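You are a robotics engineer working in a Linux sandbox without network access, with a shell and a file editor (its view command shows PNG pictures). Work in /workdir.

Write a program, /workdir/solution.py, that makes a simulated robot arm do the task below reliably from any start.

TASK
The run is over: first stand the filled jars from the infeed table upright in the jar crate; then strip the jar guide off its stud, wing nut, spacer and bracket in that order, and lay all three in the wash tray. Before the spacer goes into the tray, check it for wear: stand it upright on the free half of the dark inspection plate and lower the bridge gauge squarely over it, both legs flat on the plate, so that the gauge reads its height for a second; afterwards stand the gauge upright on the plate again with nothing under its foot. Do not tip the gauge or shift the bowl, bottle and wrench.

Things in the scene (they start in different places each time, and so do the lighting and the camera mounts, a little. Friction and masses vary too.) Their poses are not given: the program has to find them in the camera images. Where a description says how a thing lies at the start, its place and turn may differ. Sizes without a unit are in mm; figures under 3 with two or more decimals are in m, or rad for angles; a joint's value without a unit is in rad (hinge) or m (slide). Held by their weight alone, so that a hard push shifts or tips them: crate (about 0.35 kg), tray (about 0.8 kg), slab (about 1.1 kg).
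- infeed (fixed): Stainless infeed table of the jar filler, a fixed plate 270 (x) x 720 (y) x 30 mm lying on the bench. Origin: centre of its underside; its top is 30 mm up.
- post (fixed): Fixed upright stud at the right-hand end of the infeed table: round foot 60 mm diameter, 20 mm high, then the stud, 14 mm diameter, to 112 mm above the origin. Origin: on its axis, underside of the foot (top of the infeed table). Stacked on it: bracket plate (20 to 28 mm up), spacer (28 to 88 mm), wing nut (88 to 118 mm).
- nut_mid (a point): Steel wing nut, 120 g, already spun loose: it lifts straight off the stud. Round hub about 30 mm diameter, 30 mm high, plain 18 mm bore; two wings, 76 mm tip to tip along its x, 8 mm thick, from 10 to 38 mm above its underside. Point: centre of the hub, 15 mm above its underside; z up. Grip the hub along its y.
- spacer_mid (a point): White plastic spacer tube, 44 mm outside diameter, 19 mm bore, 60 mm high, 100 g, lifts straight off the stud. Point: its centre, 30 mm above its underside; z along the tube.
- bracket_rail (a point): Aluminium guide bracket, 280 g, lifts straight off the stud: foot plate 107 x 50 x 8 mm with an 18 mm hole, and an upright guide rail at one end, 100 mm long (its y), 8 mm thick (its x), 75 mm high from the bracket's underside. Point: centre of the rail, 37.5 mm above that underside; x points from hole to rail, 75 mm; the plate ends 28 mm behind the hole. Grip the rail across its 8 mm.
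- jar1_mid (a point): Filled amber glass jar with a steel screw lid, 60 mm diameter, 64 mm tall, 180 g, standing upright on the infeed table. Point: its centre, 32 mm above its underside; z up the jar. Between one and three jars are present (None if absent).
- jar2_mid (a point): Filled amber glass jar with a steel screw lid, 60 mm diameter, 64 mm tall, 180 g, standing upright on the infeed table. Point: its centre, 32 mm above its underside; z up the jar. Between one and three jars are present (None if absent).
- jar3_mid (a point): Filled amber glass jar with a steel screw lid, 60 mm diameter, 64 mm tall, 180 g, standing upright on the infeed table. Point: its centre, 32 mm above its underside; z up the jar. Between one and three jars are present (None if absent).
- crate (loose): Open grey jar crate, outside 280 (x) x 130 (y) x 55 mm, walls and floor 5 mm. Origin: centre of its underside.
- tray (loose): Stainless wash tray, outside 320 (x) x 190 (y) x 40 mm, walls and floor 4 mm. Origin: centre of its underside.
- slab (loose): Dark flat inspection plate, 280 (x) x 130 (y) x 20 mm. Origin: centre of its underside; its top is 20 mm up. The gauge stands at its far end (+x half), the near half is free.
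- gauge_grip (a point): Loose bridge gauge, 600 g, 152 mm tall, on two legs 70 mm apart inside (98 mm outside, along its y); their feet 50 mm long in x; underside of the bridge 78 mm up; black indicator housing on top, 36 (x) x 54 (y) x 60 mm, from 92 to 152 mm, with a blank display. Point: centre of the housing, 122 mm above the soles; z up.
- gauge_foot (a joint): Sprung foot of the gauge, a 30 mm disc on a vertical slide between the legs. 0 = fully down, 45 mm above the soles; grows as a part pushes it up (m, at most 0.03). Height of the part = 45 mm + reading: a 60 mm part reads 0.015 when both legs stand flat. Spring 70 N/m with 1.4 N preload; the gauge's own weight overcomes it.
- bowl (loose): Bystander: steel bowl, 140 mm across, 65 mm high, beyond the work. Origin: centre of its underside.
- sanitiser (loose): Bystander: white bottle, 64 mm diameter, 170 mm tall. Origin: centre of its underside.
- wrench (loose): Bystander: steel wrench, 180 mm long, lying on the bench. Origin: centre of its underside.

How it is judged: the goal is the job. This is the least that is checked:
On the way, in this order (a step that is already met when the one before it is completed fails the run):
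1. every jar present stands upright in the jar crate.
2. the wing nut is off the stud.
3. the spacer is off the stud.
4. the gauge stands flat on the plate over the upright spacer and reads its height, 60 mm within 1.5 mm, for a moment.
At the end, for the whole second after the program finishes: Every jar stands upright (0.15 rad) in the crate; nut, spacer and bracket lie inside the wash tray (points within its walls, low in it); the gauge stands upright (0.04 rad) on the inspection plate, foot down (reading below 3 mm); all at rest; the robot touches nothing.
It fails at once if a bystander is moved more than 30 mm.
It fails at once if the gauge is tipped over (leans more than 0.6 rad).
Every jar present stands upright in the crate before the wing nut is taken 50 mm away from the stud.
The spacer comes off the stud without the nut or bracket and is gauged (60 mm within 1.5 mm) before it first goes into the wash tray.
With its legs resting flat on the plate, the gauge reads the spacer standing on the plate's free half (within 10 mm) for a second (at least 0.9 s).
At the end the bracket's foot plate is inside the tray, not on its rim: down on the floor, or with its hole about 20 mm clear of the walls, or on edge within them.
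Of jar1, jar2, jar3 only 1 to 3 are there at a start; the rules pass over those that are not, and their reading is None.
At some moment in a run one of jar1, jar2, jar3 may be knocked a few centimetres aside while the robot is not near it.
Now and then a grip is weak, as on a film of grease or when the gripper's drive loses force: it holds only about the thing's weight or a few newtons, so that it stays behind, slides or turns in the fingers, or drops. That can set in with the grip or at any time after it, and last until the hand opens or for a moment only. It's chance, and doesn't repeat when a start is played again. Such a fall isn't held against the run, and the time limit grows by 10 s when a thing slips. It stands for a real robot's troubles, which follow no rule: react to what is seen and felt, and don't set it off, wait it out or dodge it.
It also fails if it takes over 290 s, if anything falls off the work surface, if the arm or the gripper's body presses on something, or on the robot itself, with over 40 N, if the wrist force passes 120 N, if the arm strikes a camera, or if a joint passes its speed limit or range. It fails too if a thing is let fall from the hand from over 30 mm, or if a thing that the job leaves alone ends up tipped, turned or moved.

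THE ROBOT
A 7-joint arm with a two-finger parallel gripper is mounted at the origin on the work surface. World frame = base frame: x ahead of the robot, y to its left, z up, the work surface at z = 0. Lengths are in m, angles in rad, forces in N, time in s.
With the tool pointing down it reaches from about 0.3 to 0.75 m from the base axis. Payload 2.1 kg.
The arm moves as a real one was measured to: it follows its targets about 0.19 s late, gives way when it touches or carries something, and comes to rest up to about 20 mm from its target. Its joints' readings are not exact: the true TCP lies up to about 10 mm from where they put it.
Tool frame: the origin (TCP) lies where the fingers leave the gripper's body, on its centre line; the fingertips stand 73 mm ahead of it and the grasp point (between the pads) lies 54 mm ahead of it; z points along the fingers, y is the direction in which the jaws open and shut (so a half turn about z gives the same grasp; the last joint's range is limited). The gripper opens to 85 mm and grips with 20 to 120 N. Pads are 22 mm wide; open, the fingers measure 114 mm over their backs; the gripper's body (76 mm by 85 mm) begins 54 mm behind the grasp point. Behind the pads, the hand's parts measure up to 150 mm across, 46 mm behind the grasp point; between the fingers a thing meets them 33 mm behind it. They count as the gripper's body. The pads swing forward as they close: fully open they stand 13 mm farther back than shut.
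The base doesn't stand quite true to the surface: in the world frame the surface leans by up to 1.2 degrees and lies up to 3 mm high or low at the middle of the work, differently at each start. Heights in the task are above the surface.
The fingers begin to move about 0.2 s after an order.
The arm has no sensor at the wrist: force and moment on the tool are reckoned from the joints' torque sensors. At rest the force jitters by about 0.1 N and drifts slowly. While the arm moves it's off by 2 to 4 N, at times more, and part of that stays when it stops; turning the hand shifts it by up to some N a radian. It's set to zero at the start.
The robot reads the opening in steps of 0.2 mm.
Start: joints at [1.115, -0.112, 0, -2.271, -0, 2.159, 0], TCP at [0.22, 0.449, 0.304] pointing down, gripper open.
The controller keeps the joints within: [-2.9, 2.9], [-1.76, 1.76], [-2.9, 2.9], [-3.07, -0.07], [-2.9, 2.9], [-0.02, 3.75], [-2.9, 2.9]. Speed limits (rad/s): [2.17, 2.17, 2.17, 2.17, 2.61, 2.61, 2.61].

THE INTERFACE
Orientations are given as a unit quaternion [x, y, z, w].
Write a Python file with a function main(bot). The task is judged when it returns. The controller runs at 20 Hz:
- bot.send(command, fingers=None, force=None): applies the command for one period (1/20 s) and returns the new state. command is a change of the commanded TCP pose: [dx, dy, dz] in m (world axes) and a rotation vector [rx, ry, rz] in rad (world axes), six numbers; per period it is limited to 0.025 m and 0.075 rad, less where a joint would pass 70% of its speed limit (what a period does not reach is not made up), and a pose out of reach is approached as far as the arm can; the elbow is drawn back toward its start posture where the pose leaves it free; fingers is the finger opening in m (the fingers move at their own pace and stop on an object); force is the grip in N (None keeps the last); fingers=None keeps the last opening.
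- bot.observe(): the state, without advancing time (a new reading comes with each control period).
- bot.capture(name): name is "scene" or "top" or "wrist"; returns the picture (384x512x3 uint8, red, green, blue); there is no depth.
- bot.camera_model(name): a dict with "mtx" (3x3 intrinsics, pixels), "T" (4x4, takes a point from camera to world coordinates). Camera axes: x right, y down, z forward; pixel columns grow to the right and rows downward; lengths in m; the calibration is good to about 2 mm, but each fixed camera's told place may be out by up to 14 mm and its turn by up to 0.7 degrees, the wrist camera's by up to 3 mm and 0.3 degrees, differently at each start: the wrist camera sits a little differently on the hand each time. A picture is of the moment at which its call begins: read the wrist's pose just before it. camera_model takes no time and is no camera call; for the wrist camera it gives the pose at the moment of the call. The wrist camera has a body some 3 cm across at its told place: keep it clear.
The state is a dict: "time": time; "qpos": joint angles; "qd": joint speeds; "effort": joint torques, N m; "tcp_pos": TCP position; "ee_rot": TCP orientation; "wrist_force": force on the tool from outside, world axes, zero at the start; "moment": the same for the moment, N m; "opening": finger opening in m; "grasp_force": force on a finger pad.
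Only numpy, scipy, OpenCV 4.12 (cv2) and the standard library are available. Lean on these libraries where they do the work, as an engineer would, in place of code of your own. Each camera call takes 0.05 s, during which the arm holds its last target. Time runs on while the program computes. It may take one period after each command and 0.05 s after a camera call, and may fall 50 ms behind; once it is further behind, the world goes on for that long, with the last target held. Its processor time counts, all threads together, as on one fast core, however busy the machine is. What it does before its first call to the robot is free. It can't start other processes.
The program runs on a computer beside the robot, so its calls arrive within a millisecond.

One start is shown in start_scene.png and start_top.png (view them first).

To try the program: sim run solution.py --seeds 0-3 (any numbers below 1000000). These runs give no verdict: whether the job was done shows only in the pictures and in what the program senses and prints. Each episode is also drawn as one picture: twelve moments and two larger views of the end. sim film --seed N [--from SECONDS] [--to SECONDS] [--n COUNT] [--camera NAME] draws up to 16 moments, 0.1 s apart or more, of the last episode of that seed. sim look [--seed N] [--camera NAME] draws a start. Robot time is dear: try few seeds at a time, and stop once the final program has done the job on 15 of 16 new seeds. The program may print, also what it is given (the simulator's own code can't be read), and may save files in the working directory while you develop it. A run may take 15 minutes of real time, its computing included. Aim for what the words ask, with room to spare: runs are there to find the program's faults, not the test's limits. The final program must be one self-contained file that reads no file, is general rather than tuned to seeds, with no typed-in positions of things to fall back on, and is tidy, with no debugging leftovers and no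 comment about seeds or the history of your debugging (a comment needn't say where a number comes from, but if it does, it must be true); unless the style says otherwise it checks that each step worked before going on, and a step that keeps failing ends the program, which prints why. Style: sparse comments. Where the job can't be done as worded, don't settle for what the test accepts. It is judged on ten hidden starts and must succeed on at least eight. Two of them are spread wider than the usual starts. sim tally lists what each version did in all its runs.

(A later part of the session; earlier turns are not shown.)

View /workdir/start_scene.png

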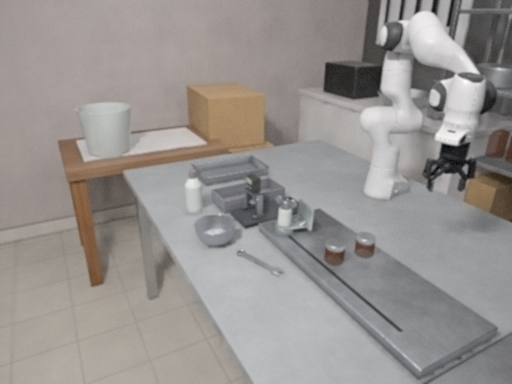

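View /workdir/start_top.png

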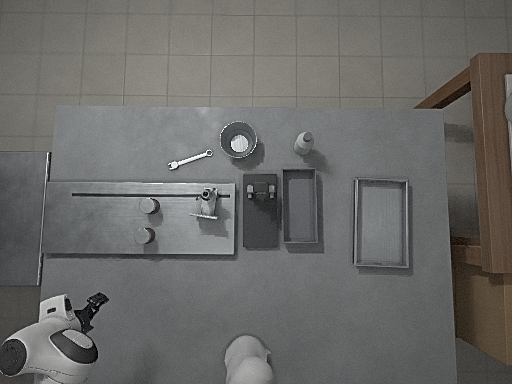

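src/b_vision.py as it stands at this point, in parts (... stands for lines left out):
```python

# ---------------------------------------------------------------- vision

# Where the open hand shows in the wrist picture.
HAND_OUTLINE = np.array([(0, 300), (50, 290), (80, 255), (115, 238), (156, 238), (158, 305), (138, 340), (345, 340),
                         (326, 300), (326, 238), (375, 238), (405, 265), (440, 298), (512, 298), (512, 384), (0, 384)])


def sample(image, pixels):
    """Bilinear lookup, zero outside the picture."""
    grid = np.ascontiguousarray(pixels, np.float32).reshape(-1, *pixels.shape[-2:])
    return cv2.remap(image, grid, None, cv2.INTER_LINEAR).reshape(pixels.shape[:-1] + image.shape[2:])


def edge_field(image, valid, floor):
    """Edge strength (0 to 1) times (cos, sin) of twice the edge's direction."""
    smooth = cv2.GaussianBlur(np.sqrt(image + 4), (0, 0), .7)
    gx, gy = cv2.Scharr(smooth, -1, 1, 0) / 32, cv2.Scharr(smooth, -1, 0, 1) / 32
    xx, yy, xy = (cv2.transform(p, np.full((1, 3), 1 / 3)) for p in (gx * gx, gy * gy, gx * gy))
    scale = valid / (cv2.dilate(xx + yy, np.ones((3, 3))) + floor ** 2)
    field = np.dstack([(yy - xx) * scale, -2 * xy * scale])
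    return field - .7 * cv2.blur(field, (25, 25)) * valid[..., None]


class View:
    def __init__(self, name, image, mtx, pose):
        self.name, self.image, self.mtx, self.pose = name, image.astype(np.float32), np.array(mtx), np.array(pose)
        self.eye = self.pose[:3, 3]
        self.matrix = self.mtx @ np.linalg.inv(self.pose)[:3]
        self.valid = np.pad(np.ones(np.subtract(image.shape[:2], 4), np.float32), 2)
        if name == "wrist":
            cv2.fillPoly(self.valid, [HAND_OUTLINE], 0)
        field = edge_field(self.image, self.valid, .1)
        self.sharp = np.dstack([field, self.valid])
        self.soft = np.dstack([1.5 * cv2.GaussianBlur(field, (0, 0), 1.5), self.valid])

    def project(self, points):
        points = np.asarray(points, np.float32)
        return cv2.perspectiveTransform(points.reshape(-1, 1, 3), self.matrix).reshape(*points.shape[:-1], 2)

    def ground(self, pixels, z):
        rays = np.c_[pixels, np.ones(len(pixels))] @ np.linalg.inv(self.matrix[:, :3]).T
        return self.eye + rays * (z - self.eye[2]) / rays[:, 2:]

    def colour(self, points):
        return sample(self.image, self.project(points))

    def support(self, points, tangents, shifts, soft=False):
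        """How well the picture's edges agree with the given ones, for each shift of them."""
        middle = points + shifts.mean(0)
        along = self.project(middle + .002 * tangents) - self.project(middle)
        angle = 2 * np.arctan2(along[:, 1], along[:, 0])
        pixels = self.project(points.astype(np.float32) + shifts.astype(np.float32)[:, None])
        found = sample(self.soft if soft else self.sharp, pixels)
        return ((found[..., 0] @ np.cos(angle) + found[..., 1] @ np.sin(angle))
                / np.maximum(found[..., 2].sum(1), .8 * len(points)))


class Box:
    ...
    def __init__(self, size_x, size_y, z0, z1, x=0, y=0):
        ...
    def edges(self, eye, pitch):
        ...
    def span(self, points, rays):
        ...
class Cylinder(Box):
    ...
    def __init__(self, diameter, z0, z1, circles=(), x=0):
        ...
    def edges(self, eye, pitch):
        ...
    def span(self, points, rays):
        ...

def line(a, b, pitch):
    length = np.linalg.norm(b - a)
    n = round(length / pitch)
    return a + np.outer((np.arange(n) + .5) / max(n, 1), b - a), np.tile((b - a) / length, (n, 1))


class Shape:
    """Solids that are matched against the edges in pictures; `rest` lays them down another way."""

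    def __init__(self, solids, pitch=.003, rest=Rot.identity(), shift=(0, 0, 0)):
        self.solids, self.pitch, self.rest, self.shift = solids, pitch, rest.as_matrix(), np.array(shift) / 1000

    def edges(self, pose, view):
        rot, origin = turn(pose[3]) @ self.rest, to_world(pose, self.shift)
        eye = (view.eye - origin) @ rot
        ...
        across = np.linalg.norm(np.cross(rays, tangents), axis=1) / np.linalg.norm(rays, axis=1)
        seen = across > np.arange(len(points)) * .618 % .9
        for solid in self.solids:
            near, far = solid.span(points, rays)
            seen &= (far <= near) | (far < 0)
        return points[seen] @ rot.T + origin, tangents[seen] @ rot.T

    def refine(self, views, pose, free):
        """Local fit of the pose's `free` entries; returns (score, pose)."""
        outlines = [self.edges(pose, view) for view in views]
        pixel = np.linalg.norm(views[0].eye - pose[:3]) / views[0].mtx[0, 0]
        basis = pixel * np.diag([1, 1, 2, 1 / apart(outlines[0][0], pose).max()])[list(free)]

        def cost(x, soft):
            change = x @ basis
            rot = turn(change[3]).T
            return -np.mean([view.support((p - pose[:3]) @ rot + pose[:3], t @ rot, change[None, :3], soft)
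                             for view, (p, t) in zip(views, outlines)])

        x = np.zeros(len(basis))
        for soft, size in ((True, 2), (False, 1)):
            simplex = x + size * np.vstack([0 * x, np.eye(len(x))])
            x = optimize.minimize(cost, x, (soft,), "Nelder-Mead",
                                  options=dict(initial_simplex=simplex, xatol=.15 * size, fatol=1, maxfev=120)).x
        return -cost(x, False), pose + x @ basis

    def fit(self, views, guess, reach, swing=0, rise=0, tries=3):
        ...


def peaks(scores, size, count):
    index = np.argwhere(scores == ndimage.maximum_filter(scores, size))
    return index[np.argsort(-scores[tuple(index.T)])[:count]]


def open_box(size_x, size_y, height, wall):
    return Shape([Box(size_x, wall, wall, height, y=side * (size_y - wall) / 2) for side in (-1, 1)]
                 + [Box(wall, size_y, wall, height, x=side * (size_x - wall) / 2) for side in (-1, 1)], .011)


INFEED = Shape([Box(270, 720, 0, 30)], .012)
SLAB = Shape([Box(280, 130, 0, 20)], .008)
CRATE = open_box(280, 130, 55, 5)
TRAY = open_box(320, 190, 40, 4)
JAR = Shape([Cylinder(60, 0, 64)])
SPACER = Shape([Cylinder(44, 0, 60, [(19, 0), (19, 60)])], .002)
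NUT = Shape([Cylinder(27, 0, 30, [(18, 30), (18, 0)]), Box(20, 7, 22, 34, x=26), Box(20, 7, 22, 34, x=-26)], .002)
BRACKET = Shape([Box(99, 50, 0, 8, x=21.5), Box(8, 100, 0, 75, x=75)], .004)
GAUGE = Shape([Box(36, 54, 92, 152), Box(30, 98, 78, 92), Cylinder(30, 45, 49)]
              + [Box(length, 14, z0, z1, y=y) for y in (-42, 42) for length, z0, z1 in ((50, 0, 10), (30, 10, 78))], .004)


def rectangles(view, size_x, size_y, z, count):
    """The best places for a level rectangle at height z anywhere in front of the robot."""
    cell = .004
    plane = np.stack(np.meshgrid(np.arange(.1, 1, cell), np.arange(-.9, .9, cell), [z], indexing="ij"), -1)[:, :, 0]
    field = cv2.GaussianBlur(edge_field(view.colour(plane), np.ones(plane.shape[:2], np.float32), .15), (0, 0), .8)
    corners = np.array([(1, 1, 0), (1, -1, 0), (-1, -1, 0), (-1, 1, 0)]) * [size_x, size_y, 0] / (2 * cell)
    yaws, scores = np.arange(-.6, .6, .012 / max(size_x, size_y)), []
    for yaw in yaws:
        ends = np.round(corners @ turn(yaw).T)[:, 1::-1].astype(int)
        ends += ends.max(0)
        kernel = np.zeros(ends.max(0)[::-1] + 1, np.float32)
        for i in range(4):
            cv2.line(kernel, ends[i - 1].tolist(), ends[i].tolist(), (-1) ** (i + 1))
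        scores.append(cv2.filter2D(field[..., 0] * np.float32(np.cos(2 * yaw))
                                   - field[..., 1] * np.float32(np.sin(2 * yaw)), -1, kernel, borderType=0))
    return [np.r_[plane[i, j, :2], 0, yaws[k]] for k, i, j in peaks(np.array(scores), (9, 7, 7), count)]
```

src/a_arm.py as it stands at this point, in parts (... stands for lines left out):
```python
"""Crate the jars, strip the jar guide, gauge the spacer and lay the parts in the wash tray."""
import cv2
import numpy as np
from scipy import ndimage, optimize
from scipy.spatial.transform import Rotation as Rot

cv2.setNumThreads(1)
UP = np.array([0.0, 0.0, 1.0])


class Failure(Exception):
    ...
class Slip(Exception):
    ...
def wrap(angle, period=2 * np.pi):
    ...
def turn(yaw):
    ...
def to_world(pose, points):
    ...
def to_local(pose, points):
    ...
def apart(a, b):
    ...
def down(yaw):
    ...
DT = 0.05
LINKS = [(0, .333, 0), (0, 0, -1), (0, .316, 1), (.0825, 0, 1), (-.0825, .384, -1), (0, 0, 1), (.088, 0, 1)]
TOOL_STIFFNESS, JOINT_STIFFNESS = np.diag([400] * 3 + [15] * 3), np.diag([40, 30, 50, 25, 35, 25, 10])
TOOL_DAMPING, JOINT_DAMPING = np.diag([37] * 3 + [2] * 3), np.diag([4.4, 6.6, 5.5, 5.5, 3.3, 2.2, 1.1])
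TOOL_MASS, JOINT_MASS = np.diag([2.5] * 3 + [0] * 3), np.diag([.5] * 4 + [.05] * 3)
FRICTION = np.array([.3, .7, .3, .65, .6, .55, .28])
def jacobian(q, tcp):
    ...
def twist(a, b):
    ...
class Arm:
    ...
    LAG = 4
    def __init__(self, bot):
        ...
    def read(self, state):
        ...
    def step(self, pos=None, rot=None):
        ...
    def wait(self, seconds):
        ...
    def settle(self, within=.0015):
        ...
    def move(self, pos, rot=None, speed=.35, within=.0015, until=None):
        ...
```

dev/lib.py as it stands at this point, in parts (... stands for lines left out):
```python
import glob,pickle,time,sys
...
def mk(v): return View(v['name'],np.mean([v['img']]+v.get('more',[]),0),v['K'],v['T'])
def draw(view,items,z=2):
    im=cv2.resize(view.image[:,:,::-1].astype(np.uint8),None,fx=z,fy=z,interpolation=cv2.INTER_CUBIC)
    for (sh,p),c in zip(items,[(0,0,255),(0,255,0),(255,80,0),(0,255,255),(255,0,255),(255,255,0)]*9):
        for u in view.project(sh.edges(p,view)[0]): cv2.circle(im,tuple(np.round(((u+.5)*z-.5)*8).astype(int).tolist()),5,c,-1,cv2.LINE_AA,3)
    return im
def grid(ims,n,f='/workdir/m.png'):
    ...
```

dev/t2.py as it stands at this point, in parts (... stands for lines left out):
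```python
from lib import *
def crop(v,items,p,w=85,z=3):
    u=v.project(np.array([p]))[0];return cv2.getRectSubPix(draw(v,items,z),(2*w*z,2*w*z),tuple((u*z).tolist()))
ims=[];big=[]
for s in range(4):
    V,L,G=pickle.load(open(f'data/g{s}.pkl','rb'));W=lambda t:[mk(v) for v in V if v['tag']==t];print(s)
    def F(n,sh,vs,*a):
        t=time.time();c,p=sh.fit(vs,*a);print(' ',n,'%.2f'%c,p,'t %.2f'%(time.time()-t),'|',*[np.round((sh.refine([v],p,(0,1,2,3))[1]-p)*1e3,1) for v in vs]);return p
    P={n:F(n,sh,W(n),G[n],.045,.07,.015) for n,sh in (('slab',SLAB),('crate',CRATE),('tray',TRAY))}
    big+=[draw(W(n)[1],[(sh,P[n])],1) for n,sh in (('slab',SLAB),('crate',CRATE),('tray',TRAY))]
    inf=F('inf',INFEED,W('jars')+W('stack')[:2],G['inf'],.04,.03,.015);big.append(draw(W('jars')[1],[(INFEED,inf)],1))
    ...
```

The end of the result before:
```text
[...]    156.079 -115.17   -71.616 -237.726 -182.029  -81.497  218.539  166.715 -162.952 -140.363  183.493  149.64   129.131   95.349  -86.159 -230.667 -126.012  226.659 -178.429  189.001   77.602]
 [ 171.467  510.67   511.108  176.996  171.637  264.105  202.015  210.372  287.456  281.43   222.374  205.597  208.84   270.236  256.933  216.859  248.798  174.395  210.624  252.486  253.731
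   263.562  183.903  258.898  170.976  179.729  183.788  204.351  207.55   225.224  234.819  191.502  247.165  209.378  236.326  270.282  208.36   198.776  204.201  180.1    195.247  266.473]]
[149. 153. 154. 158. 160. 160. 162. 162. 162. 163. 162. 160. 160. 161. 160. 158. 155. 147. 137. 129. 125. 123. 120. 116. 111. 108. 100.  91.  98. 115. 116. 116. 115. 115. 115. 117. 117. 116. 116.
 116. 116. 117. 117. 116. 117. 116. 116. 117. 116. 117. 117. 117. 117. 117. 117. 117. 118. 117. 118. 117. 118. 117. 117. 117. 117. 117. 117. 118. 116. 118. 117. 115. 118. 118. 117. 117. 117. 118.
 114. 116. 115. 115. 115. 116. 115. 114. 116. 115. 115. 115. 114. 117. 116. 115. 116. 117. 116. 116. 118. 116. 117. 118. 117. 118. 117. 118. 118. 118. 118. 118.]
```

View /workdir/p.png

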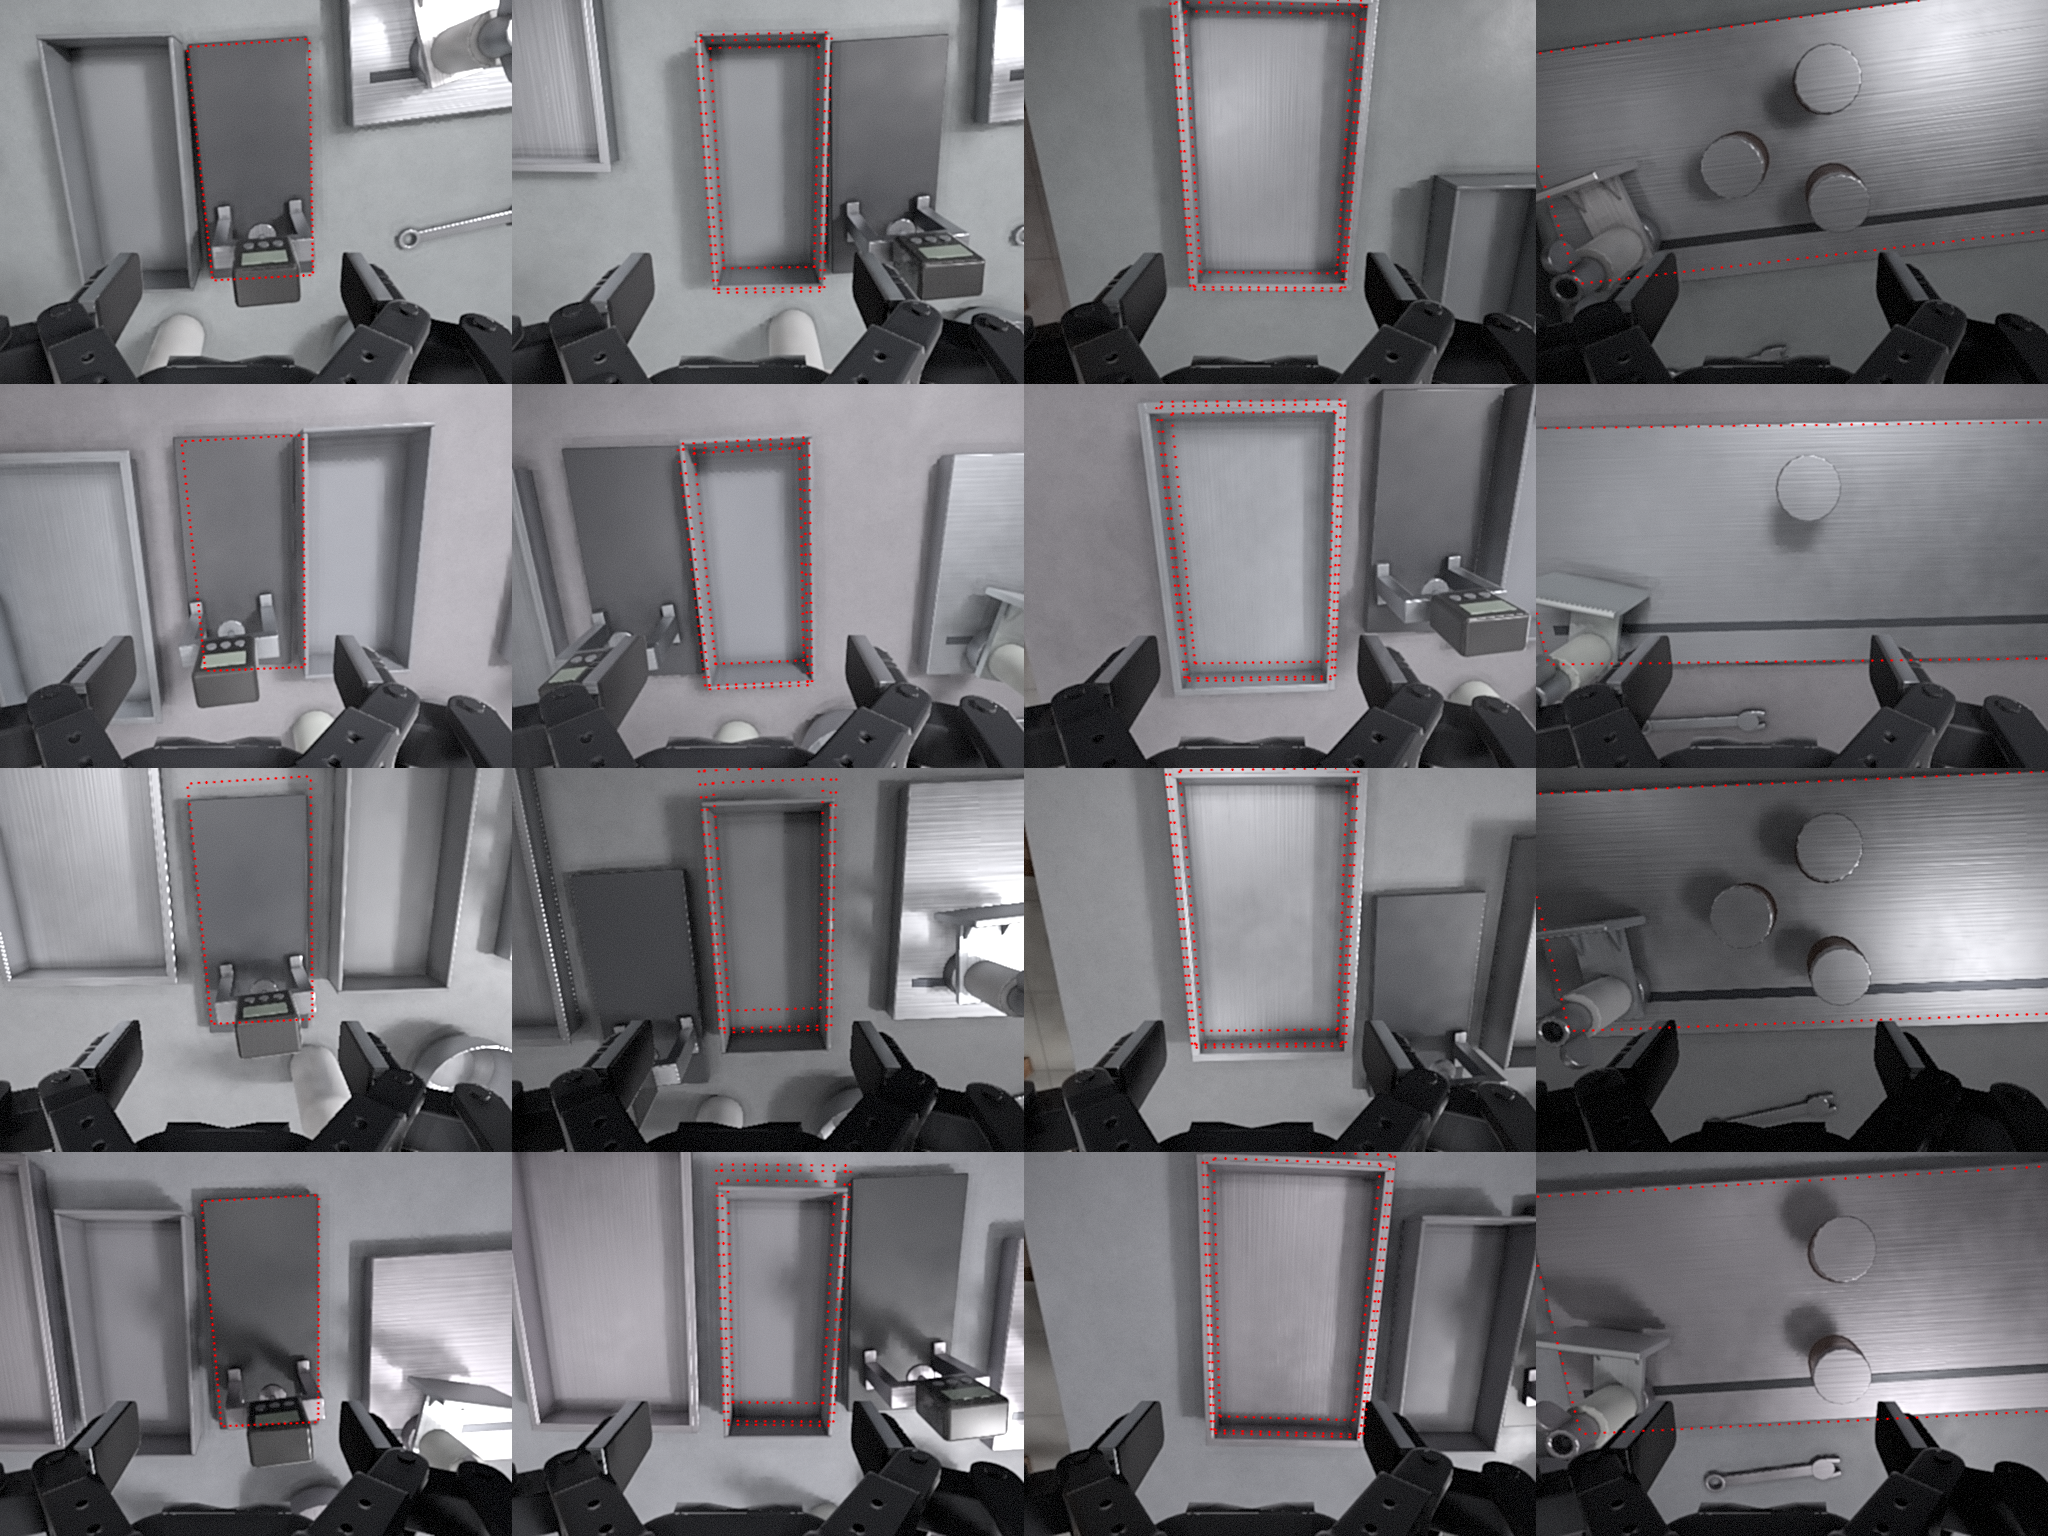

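```bash
cd /workdir; cat > dev/t4.py <<'E'
from lib import *
V,L,G=pickle.load(open(f'data/g2.pkl','rb'));W=lambda t:[mk(v) for v in V if v['tag']==t]
vs=W('slab');print(G['slab'])
for v in vs:
    p=np.array([.562,-.32,.001,.059]);sh=np.outer(np.arange(-.01,.04,.002),[1,0,0])
    print(v.support(*SLAB.edges(p,v),sh,True));print(v.support(*SLAB.edges(p,v),sh))
def f(v,a):
    return cv2.resize(np.clip(128+127*np.dstack([a[...,0],a[...,1],a[...,0]]),0,255).astype(np.uint8),None,fx=2,fy=2)
g=W('stack')[1]
grid([f(vs[1],vs[1].sharp),f(vs[1],vs[1].soft),f(g,g.sharp),draw(W('tray')[0],[])],2)
E
python3 dev/t4.py
```

View /workdir/m.png

```text
[ 0.585 -0.307  0.     0.051]
[0.206 0.225 0.246 0.251 0.252 0.251 0.248 0.232 0.217 0.23  0.205 0.177 0.208 0.26  0.281 0.26  0.222 0.18  0.165 0.153 0.15  0.161 0.174 0.178 0.188]
[ 0.217  0.248  0.258  0.256  0.249  0.259  0.233  0.222  0.168  0.215  0.151  0.099  0.108  0.149  0.172  0.081  0.066  0.022 -0.003 -0.008 -0.016 -0.027 -0.013  0.002  0.023]
[0.209 0.216 0.21  0.212 0.232 0.244 0.217 0.215 0.204 0.179 0.207 0.257 0.285 0.285 0.265 0.201 0.167 0.165 0.164 0.158 0.161 0.167 0.164 0.155 0.159]
[0.219 0.26  0.245 0.238 0.259 0.318 0.253 0.251 0.24  0.2   0.221 0.252 0.254 0.206 0.26  0.111 0.101 0.088 0.083 0.036 0.051 0.044 0.06  0.004 0.025]
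```

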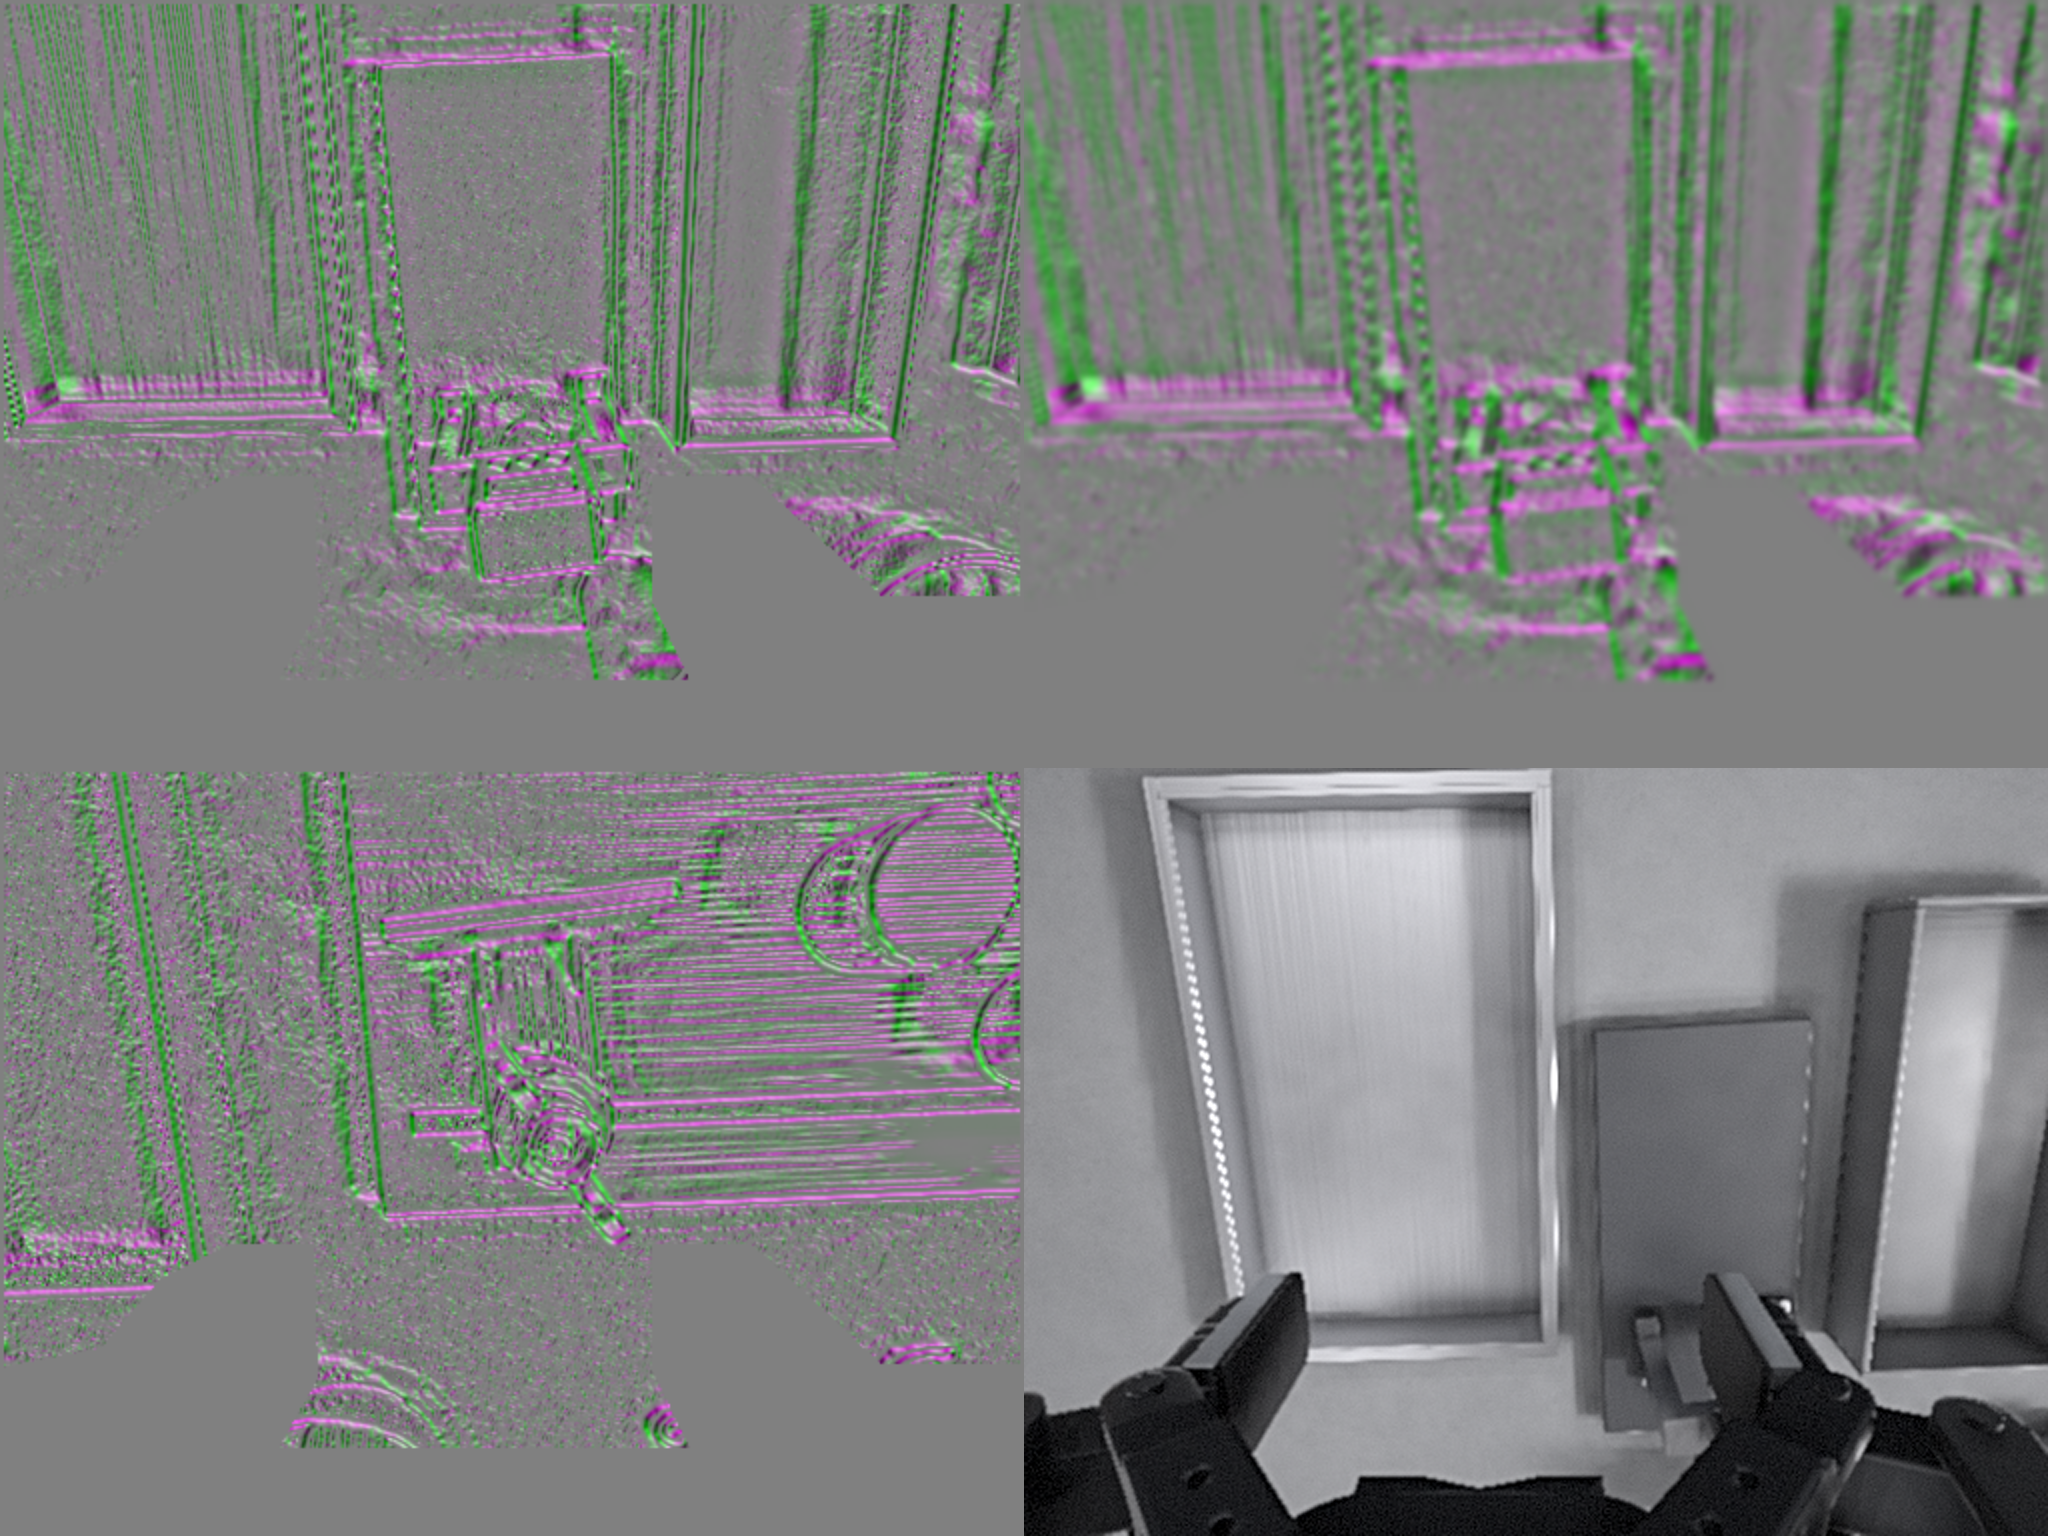

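```bash
cd /workdir; python3 - <<'E'
s=open('src/b_vision.py').read()
def cut(a,b,new):
    global s
    i=s.index(a);j=s.index(b,i);s=s[:i]+new+s[j:]
cut('def edge_field','class View','''def edge_field(image, valid):
    """Strength (0 to 1) of crisp edges times (cos, sin) of twice their direction."""
    def tensor(sigma):
        smooth = cv2.GaussianBlur(np.sqrt(image + 10), (0, 0), sigma)
        gx, gy = cv2.Scharr(smooth, -1, 1, 0) / 32, cv2.Scharr(smooth, -1, 0, 1) / 32
        return [cv2.transform(p, np.full((1, 3), 1 / 3)) for p in (gx * gx, gy * gy, gx * gy)]

    xx, yy, xy = tensor(.8)
    crisp = np.maximum(np.sqrt(xx + yy) - np.sqrt(sum(tensor(2.5)[:2])), 0)
    scale = valid * crisp / np.hypot(cv2.dilate(crisp, np.ones((5, 5))), .16) / (xx + yy + 1e-9)
    field = np.dstack([(yy - xx) * scale, -2 * xy * scale])
    return field - .7 * cv2.blur(field, (25, 25)) * valid[..., None]


''')
cut('        field = edge_field(self.image','    def project','''        self.field = edge_field(self.image, self.valid)
        self.blurred = np.dstack([cv2.GaussianBlur(self.field, (0, 0), 1.6), self.valid])

''')
cut('    def support','class Box','''    def expect(self, points, tangents):
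        """Pixels, normals, field values and weights of edges; rare directions weigh more."""
        pixels = self.project(points)
        along = self.project(points + .002 * tangents) - pixels
        angle = np.arctan2(along[:, 1], along[:, 0])
        value = np.c_[np.cos(2 * angle), np.sin(2 * angle)]
        weight = 1 / (1.2 + value @ value.mean(0))
        return pixels, np.c_[-np.sin(angle), np.cos(angle)], value, weight / weight.sum()

    def support(self, points, tangents, shifts):
        """How well the picture's edges agree with the given ones, for each shift of them."""
        _, _, value, weight = self.expect(points + shifts.mean(0), tangents)
        found = sample(self.blurred, self.project(points.astype(np.float32) + shifts.astype(np.float32)[:, None]))
        return np.tensordot(found[..., :2], value * weight[:, None]) / np.maximum(found[..., 2] @ weight, .9)

    def across(self, points, tangents):
        """Edge response at OFFSETS pixels across each given edge."""
        pixels, normals, value, weight = self.expect(points, tangents)
        found = sample(self.field, pixels[:, None] + OFFSETS[:, None] * normals[:, None])
        weight = weight / max(.8, sample(self.valid, pixels) @ weight)
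        return pixels, normals, weight, np.einsum("ijk,ik->ij", found, value)


''')
s=s.replace("\n\ndef sample","\nOFFSETS = np.arange(-7, 7.1, .5)\n\n\ndef sample",1).replace("(0, 384)])\n\n","(0, 384)])\n")
cut('    def refine','def peaks','''    def refine(self, views, pose, rise=.01, lean=.012, height=None):
        """Pull the outline onto nearby edges; the height may differ by about `rise`, the tilt by `lean`."""
        outlines = [self.edges(pose, view) for view in views]
        pivot = to_world(pose, self.middle)
        prior = np.array([.05, .05, rise + 1e-5, lean, lean, .3]) ** -2 * .01
        wanted = np.r_[0, 0, 0 if height is None else height - pose[2], 0, 0, 0]
        x = np.zeros(6)
        for sigma in (3, 3, 2.5, 2, 2, 1.5, 1.5, 1.2, 1, 1, 1):
            rot = Rot.from_rotvec(x[3:]).as_matrix().T
            normal, pull, score = np.diag(prior), prior * (wanted - x), 0
            for view, (points, tangents) in zip(views, outlines):
                lever = (points - pivot) @ rot
                points = pivot + x[:3] + lever
                pixels, normals, weight, response = view.across(points, tangents @ rot)
                score += weight @ response[:, np.abs(OFFSETS) <= .5].max(1) / len(views)
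                near = np.maximum(response, 0) ** 2 * np.exp(-.5 * (OFFSETS / sigma) ** 2)
                mass = near.sum(1) + 1e-9
                slope = np.einsum("kij,ij->ik", view.project(points + .001 * np.eye(3)[:, None]) - pixels, normals)
                slope = np.c_[slope, np.cross(lever, slope)] / .001
                weighted = slope.T * weight * mass / (mass + 1)
                normal += weighted @ slope
                pull += 1.3 * weighted @ (near @ OFFSETS / mass)
            x += np.linalg.solve(normal, pull)
        yaw = pose[3] + x[5]
        return Match(score, np.r_[pivot + x[:3] - turn(yaw) @ self.middle, yaw], x[3:5], self)

    def fit(self, views, guess, reach, swing=0, rise=.008, tries=6):
        """Search `reach` sideways, `swing` in yaw and `rise` in height about a guess."""
        stride = 3 * np.linalg.norm(views[0].eye - to_world(guess, self.middle)) / views[0].mtx[0, 0]
        size = apart(self.edges(guess, views[0])[0], guess).max()
        yaws, *axes = (np.linspace(-r, r, 2 * round(r / s) + 1) if r > s / 2 else np.zeros(1) for r, s in
                       ((swing, 1.5 * stride / size), (reach, stride), (reach, stride), (rise, 4 * stride)))
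        shifts = np.stack(np.meshgrid(*axes, indexing="ij"), -1)
        scores = np.array([sum(v.support(*self.edges(guess + [0, 0, 0, yaw], v), shifts.reshape(-1, 3))
                               for v in views).reshape(shifts.shape[:3]) for yaw in yaws])
        return best(self.refine(views, guess + np.r_[shifts[tuple(i[1:])], yaws[i[0]]], rise, height=guess[2])
                    for i in peaks(scores, 3, tries))


def best(matches):
    return max(matches, key=lambda match: match.score)


''')
s=s.replace('class Shape:','Match = namedtuple("Match", "score pose tilt shape")\n\n\nclass Shape:')
s=s.replace("def __init__(self, solids, pitch=.003, rest=Rot.identity(), shift=(0, 0, 0)):","def __init__(self, solids, middle, pitch=.003, rest=Rot.identity(), shift=(0, 0, 0)):\n        self.middle = np.array(middle) / 1000")
cut('def open_box','def rectangles','''def walls(size_x, size_y, z0, z1, wall):
    return ([Box(size_x, wall, z0, z1, y=side * (size_y - wall) / 2) for side in (-1, 1)]
            + [Box(wall, size_y, z0, z1, x=side * (size_x - wall) / 2) for side in (-1, 1)])


INFEED = Shape([Box(270, 720, 0, 30)], (0, 0, 30), .012)
SLAB = Shape([Box(280, 130, 0, 20)], (0, 0, 20), .008)
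CRATE = Shape(walls(280, 130, 5, 55, 5), (0, 0, 55), .011)
TRAY = Shape(walls(320, 190, 4, 38, 4) + walls(334, 204, 37, 40, 11.3), (0, 0, 40), .014)
JAR = Shape([Cylinder(60, 0, 64)], (0, 0, 50))
SPACER = Shape([Cylinder(44, 0, 60, [(19, 0), (19, 60)])], (0, 0, 50), .002)
NUT = Shape([Cylinder(29, 0, 30, [(18, 30), (18, 0)]), Box(21, 7, 22, 32, x=27), Box(21, 7, 22, 32, x=-27)], (0, 0, 25), .002)
BRACKET = Shape([Box(99, 50, 0, 8, x=21.5), Box(8, 100, 0, 75, x=75)], (75, 0, 60), .004)
GAUGE = Shape([Box(35, 53, 92, 151), Box(30, 98, 78, 92), Cylinder(30, 45, 49)]
              + [Box(length, 14, z0, z1, y=y) for y in (-42, 42) for length, z0, z1 in ((50, 0, 10), (24, 10, 78))],
              (0, 0, 130), .004)


''')
s=s.replace("np.float32), .15)","np.float32))")
open('src/b_vision.py','w').write(s)
s=open('src/a_arm.py').read().replace('import cv2','from collections import namedtuple\n\nimport cv2',1).replace('ndimage, optimize','ndimage');open('src/a_arm.py','w').write(s)
s=open('dev/lib.py').read()
s=s.replace("for (sh,p),c in","for m,c in").replace("view.project(sh.edges(p,view)[0])","view.project(pts(m,view))")+'''
def pts(m,view):
    c=to_world(m.pose,m.shape.middle);return Rot.from_rotvec(np.r_[m.tilt,0]).apply(m.shape.edges(m.pose,view)[0]-c)+c
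def crop(v,items,p,w=85,z=3):
    u=v.project(np.array([p]))[0];return cv2.getRectSubPix(draw(v,items,z),(2*w*z,2*w*z),tuple((u*z).tolist()))
'''
open('dev/lib.py','w').write(s)
E
cat > dev/t2.py <<'E'
from lib import *
ims=[];big=[]
for s in range(4):
    V,L,G=pickle.load(open(f'data/g{s}.pkl','rb'));W=lambda t:[mk(v) for v in V if v['tag']==t];print(s)
    def F(n,sh,vs,*a):
        t=time.time();m=sh.fit(vs,*a);p=m.pose;print(' ',n,'%.2f'%m.score,p,m.tilt,'t %.2f'%(time.time()-t),'|',*[np.round((sh.refine([v],p).pose-p)*1e3,1) for v in vs]);return m
    P={n:F(n,sh,W(n),G[n],.045,.07,.012) for n,sh in (('slab',SLAB),('crate',CRATE),('tray',TRAY))}
    big+=[draw(W(n)[1],[P[n]],1) for n in P]
    m=F('inf',INFEED,W('jars')+W('stack')[:2],G['inf'],.04,.05,.012);big.append(draw(W('jars')[1],[m],1));inf=m.pose
    b=F('br',BRACKET,W('stack')[:2],np.r_[to_world(inf,[.07,-.27,.05]),inf[3]+np.pi],.04,.5);print(to_local(inf,b.pose))
    n=F('nut',NUT,W('stack')[1:],b.pose+[0,0,.068,0],.006,1.57)
    sl=P['slab'].pose
    g=F('g',GAUGE,W('gauge')[:2],np.r_[to_world(sl,[.07,0,.02]),sl[3]],.03,.3);print(to_local(sl,g.pose))
    if s<3: ims+=[crop(W('stack')[0],[b,n],n.pose[:3]-[.03,0,0]),crop(W('stack')[2],[b,n],n.pose[:3]),crop(W('gauge')[0],[g],g.pose[:3]+[0,0,.1]),crop(W('slab')[0],[g],g.pose[:3]+[0,0,.08])]
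grid(ims,4);grid(big,4,'p.png')
E
python3 dev/t2.py
```

View /workdir/m.png

```text
0
  slab 0.46 [ 0.65  -0.102  0.005  0.062] [ 0.003 -0.011] t 0.13 | [1.2 0.3 2.9 2.6] [-2.8  0.1 -0.9  3.3]
  crate 0.38 [ 0.644 -0.243  0.005  0.023] [-0.017  0.013] t 0.29 | [-0.1  1.   5.3 -1. ] [ 0.7 -0.  -1.9  2.1]
  tray 0.44 [ 0.466 -0.51   0.005 -0.012] [-0.008  0.011] t 0.47 | [ 0.4  0.1  2.  -0.4] [-2.7  0.  -1.   2.7]
  inf 0.19 [ 0.435  0.355 -0.013  0.118] [-0.048 -0.005] t 0.52 | [ -1.2   1.5 -11.    4.8] [-1.3 -3.6 -2.   7.4] [-0.7  9.2 -0.2 13.6] [-3.8 -3.  -0.1  7.7]
  br 0.33 [0.529 0.095 0.055 3.488] [ 0.007 -0.   ] t 1.08 | [ 2.2  1.9  3.8 -6.9] [-0.2 -0.   5.3 -0. ]
[ 0.063 -0.269  0.069]
  nut 0.26 [0.528 0.097 0.124 3.387] [-0.     0.005] t 0.28 | [-3.7 -1.2  4.6  4.7] [-1.5  1.   4.4  3.7]
  g 0.38 [ 0.709 -0.094  0.026  0.121] [-0.012 -0.026] t 0.50 | [ 2.7  0.7 -4.  -2.3] [  0.1  -0.7  -1.6 -30.2]
[0.06  0.004 0.022]
1
  slab 0.41 [ 0.503 -0.286  0.006  0.047] [-0.019  0.004] t 0.13 | [ 0.6  0.3  0.9 -1.1] [ -4.   -1.7  -2.4 -13.9]
  crate 0.36 [ 0.503 -0.154 -0.     0.054] [ 0.003 -0.001] t 0.28 | [ 0.4  3.6  7.3 -0.5] [ 0.1  0.4 -2.6  1.1]
  tray 0.39 [ 0.539 -0.498  0.009  0.022] [-0.014  0.015] t 0.46 | [1.3 0.2 0.9 0.5] [-2.4 -0.1 -1.7 -0.5]
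  inf 0.23 [0.524 0.427 0.001 0.015] [-0.001  0.01 ] t 0.45 | [ 1.4 -7.2  1.4  7.3] [-2.3  0.3 -0.4 10.4] [-1.8 -3.2  0.1 -7.6] [-8.7  0.  -0.2  8.3]
  br 0.41 [0.616 0.148 0.048 2.927] [-0.025 -0.071] t 1.06 | [-2.2  1.3  6.7 -7.8] [-2.  -0.   1.3  4.6]
[ 0.088 -0.281  0.047]
  nut 0.31 [0.619 0.149 0.113 2.876] [0.002 0.009] t 0.24 | [ 0.5 -0.  -1.2 -3.3] [ 8.5 -2.9 -8.  44. ]
  g 0.37 [ 0.569 -0.295  0.023  0.121] [-0.023 -0.006] t 0.56 | [  3.4   1.1  -4.3 -30.6] [ 0.  -0.5 -1.5 -3.2]
[ 0.066 -0.012  0.017]
2
  slab 0.41 [ 0.579 -0.323 -0.004  0.05 ] [ 0.017 -0.013] t 0.12 | [ 1.9 -0.1  0.1 -3. ] [-1.3  1.1 -3.1  1.9]
  crate 0.38 [ 0.519 -0.162 -0.001  0.036] [-0.013  0.01 ] t 0.29 | [0.8 0.7 3.8 0.6] [-3.  -0.4  1.6  1.2]
  tray 0.45 [ 0.474 -0.515 -0.002  0.022] [0.001 0.007] t 0.48 | [0.4 0.2 1.5 1.6] [-3.2  0.1  0.6 -1.2]
  inf 0.20 [ 0.491  0.345 -0.013  0.034] [-0.028 -0.004] t 0.48 | [  0.3   1.8 -11.8   4.6] [ 2.7 -0.6 13.8  6. ] [ 0.5 -4.   0.1  2.6] [-3.3 -1.5 -0.   3. ]
  br 0.30 [0.559 0.073 0.051 3.26 ] [-0.011  0.022] t 1.06 | [ 1.2  2.6 10.2 -4.2] [ 1.6  0.   0.4 -3.3]
[ 0.059 -0.275  0.064]
  nut 0.24 [0.561 0.074 0.125 3.731] [-0.    -0.007] t 0.24 | [ 0.  -0.2 -1.2  4.8] [ 1.8  1.9 -0.3  3.3]
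  g 0.40 [ 0.645 -0.31   0.014  0.135] [-0.004 -0.004] t 0.48 | [ 1.1  0.1 -2.4  5.1] [ 0.2 -1.  -2.4 -1.5]
[0.067 0.01  0.018]
3
  slab 0.46 [ 0.466 -0.142 -0.005  0.041] [ 0.014 -0.037] t 0.11 | [ 3.9  0.2 -2.  -2.2] [-0.2 -0.2  0.9  3.8]
  crate 0.36 [ 0.478 -0.292 -0.004 -0.021] [-0.016  0.004] t 0.26 | [ 0.8 -0.8  0.8 -7.1] [-3.2  1.3  2.2 17. ]
  tray 0.39 [ 0.437 -0.487 -0.002 -0.025] [-0.014 -0.004] t 0.44 | [2.4 0.1 2.7 3.5] [-2.3  0.  -0.4 -0.1]
  inf 0.19 [ 0.522  0.346 -0.002  0.05 ] [-0.003 -0.016] t 0.47 | [2.  0.9 3.1 8.1] [-2.3 -0.1 -0.5  8.6] [-10.2   1.2  -0.2   7. ] [-14.   -0.1  -0.2   5.4]
  br 0.35 [0.617 0.063 0.051 3.011] [-0.005  0.023] t 1.10 | [-0.3  1.3  5.3 -4. ] [-2.9 -0.4  5.6  0.6]
[ 0.081 -0.288  0.052]
  nut 0.29 [0.61  0.067 0.12  3.651] [0.005 0.001] t 0.22 | [  7.3   1.5 -25.   -2.4] [ 1.1 -0.5 -2.3 16.1]
  g 0.34 [ 0.54  -0.133  0.018  0.127] [-0.016 -0.002] t 0.42 | [  1.3   0.8  -5.7 -32.1] [ 0.4 -0.3 -0.4 -4.5]
[0.074 0.006 0.023]
```

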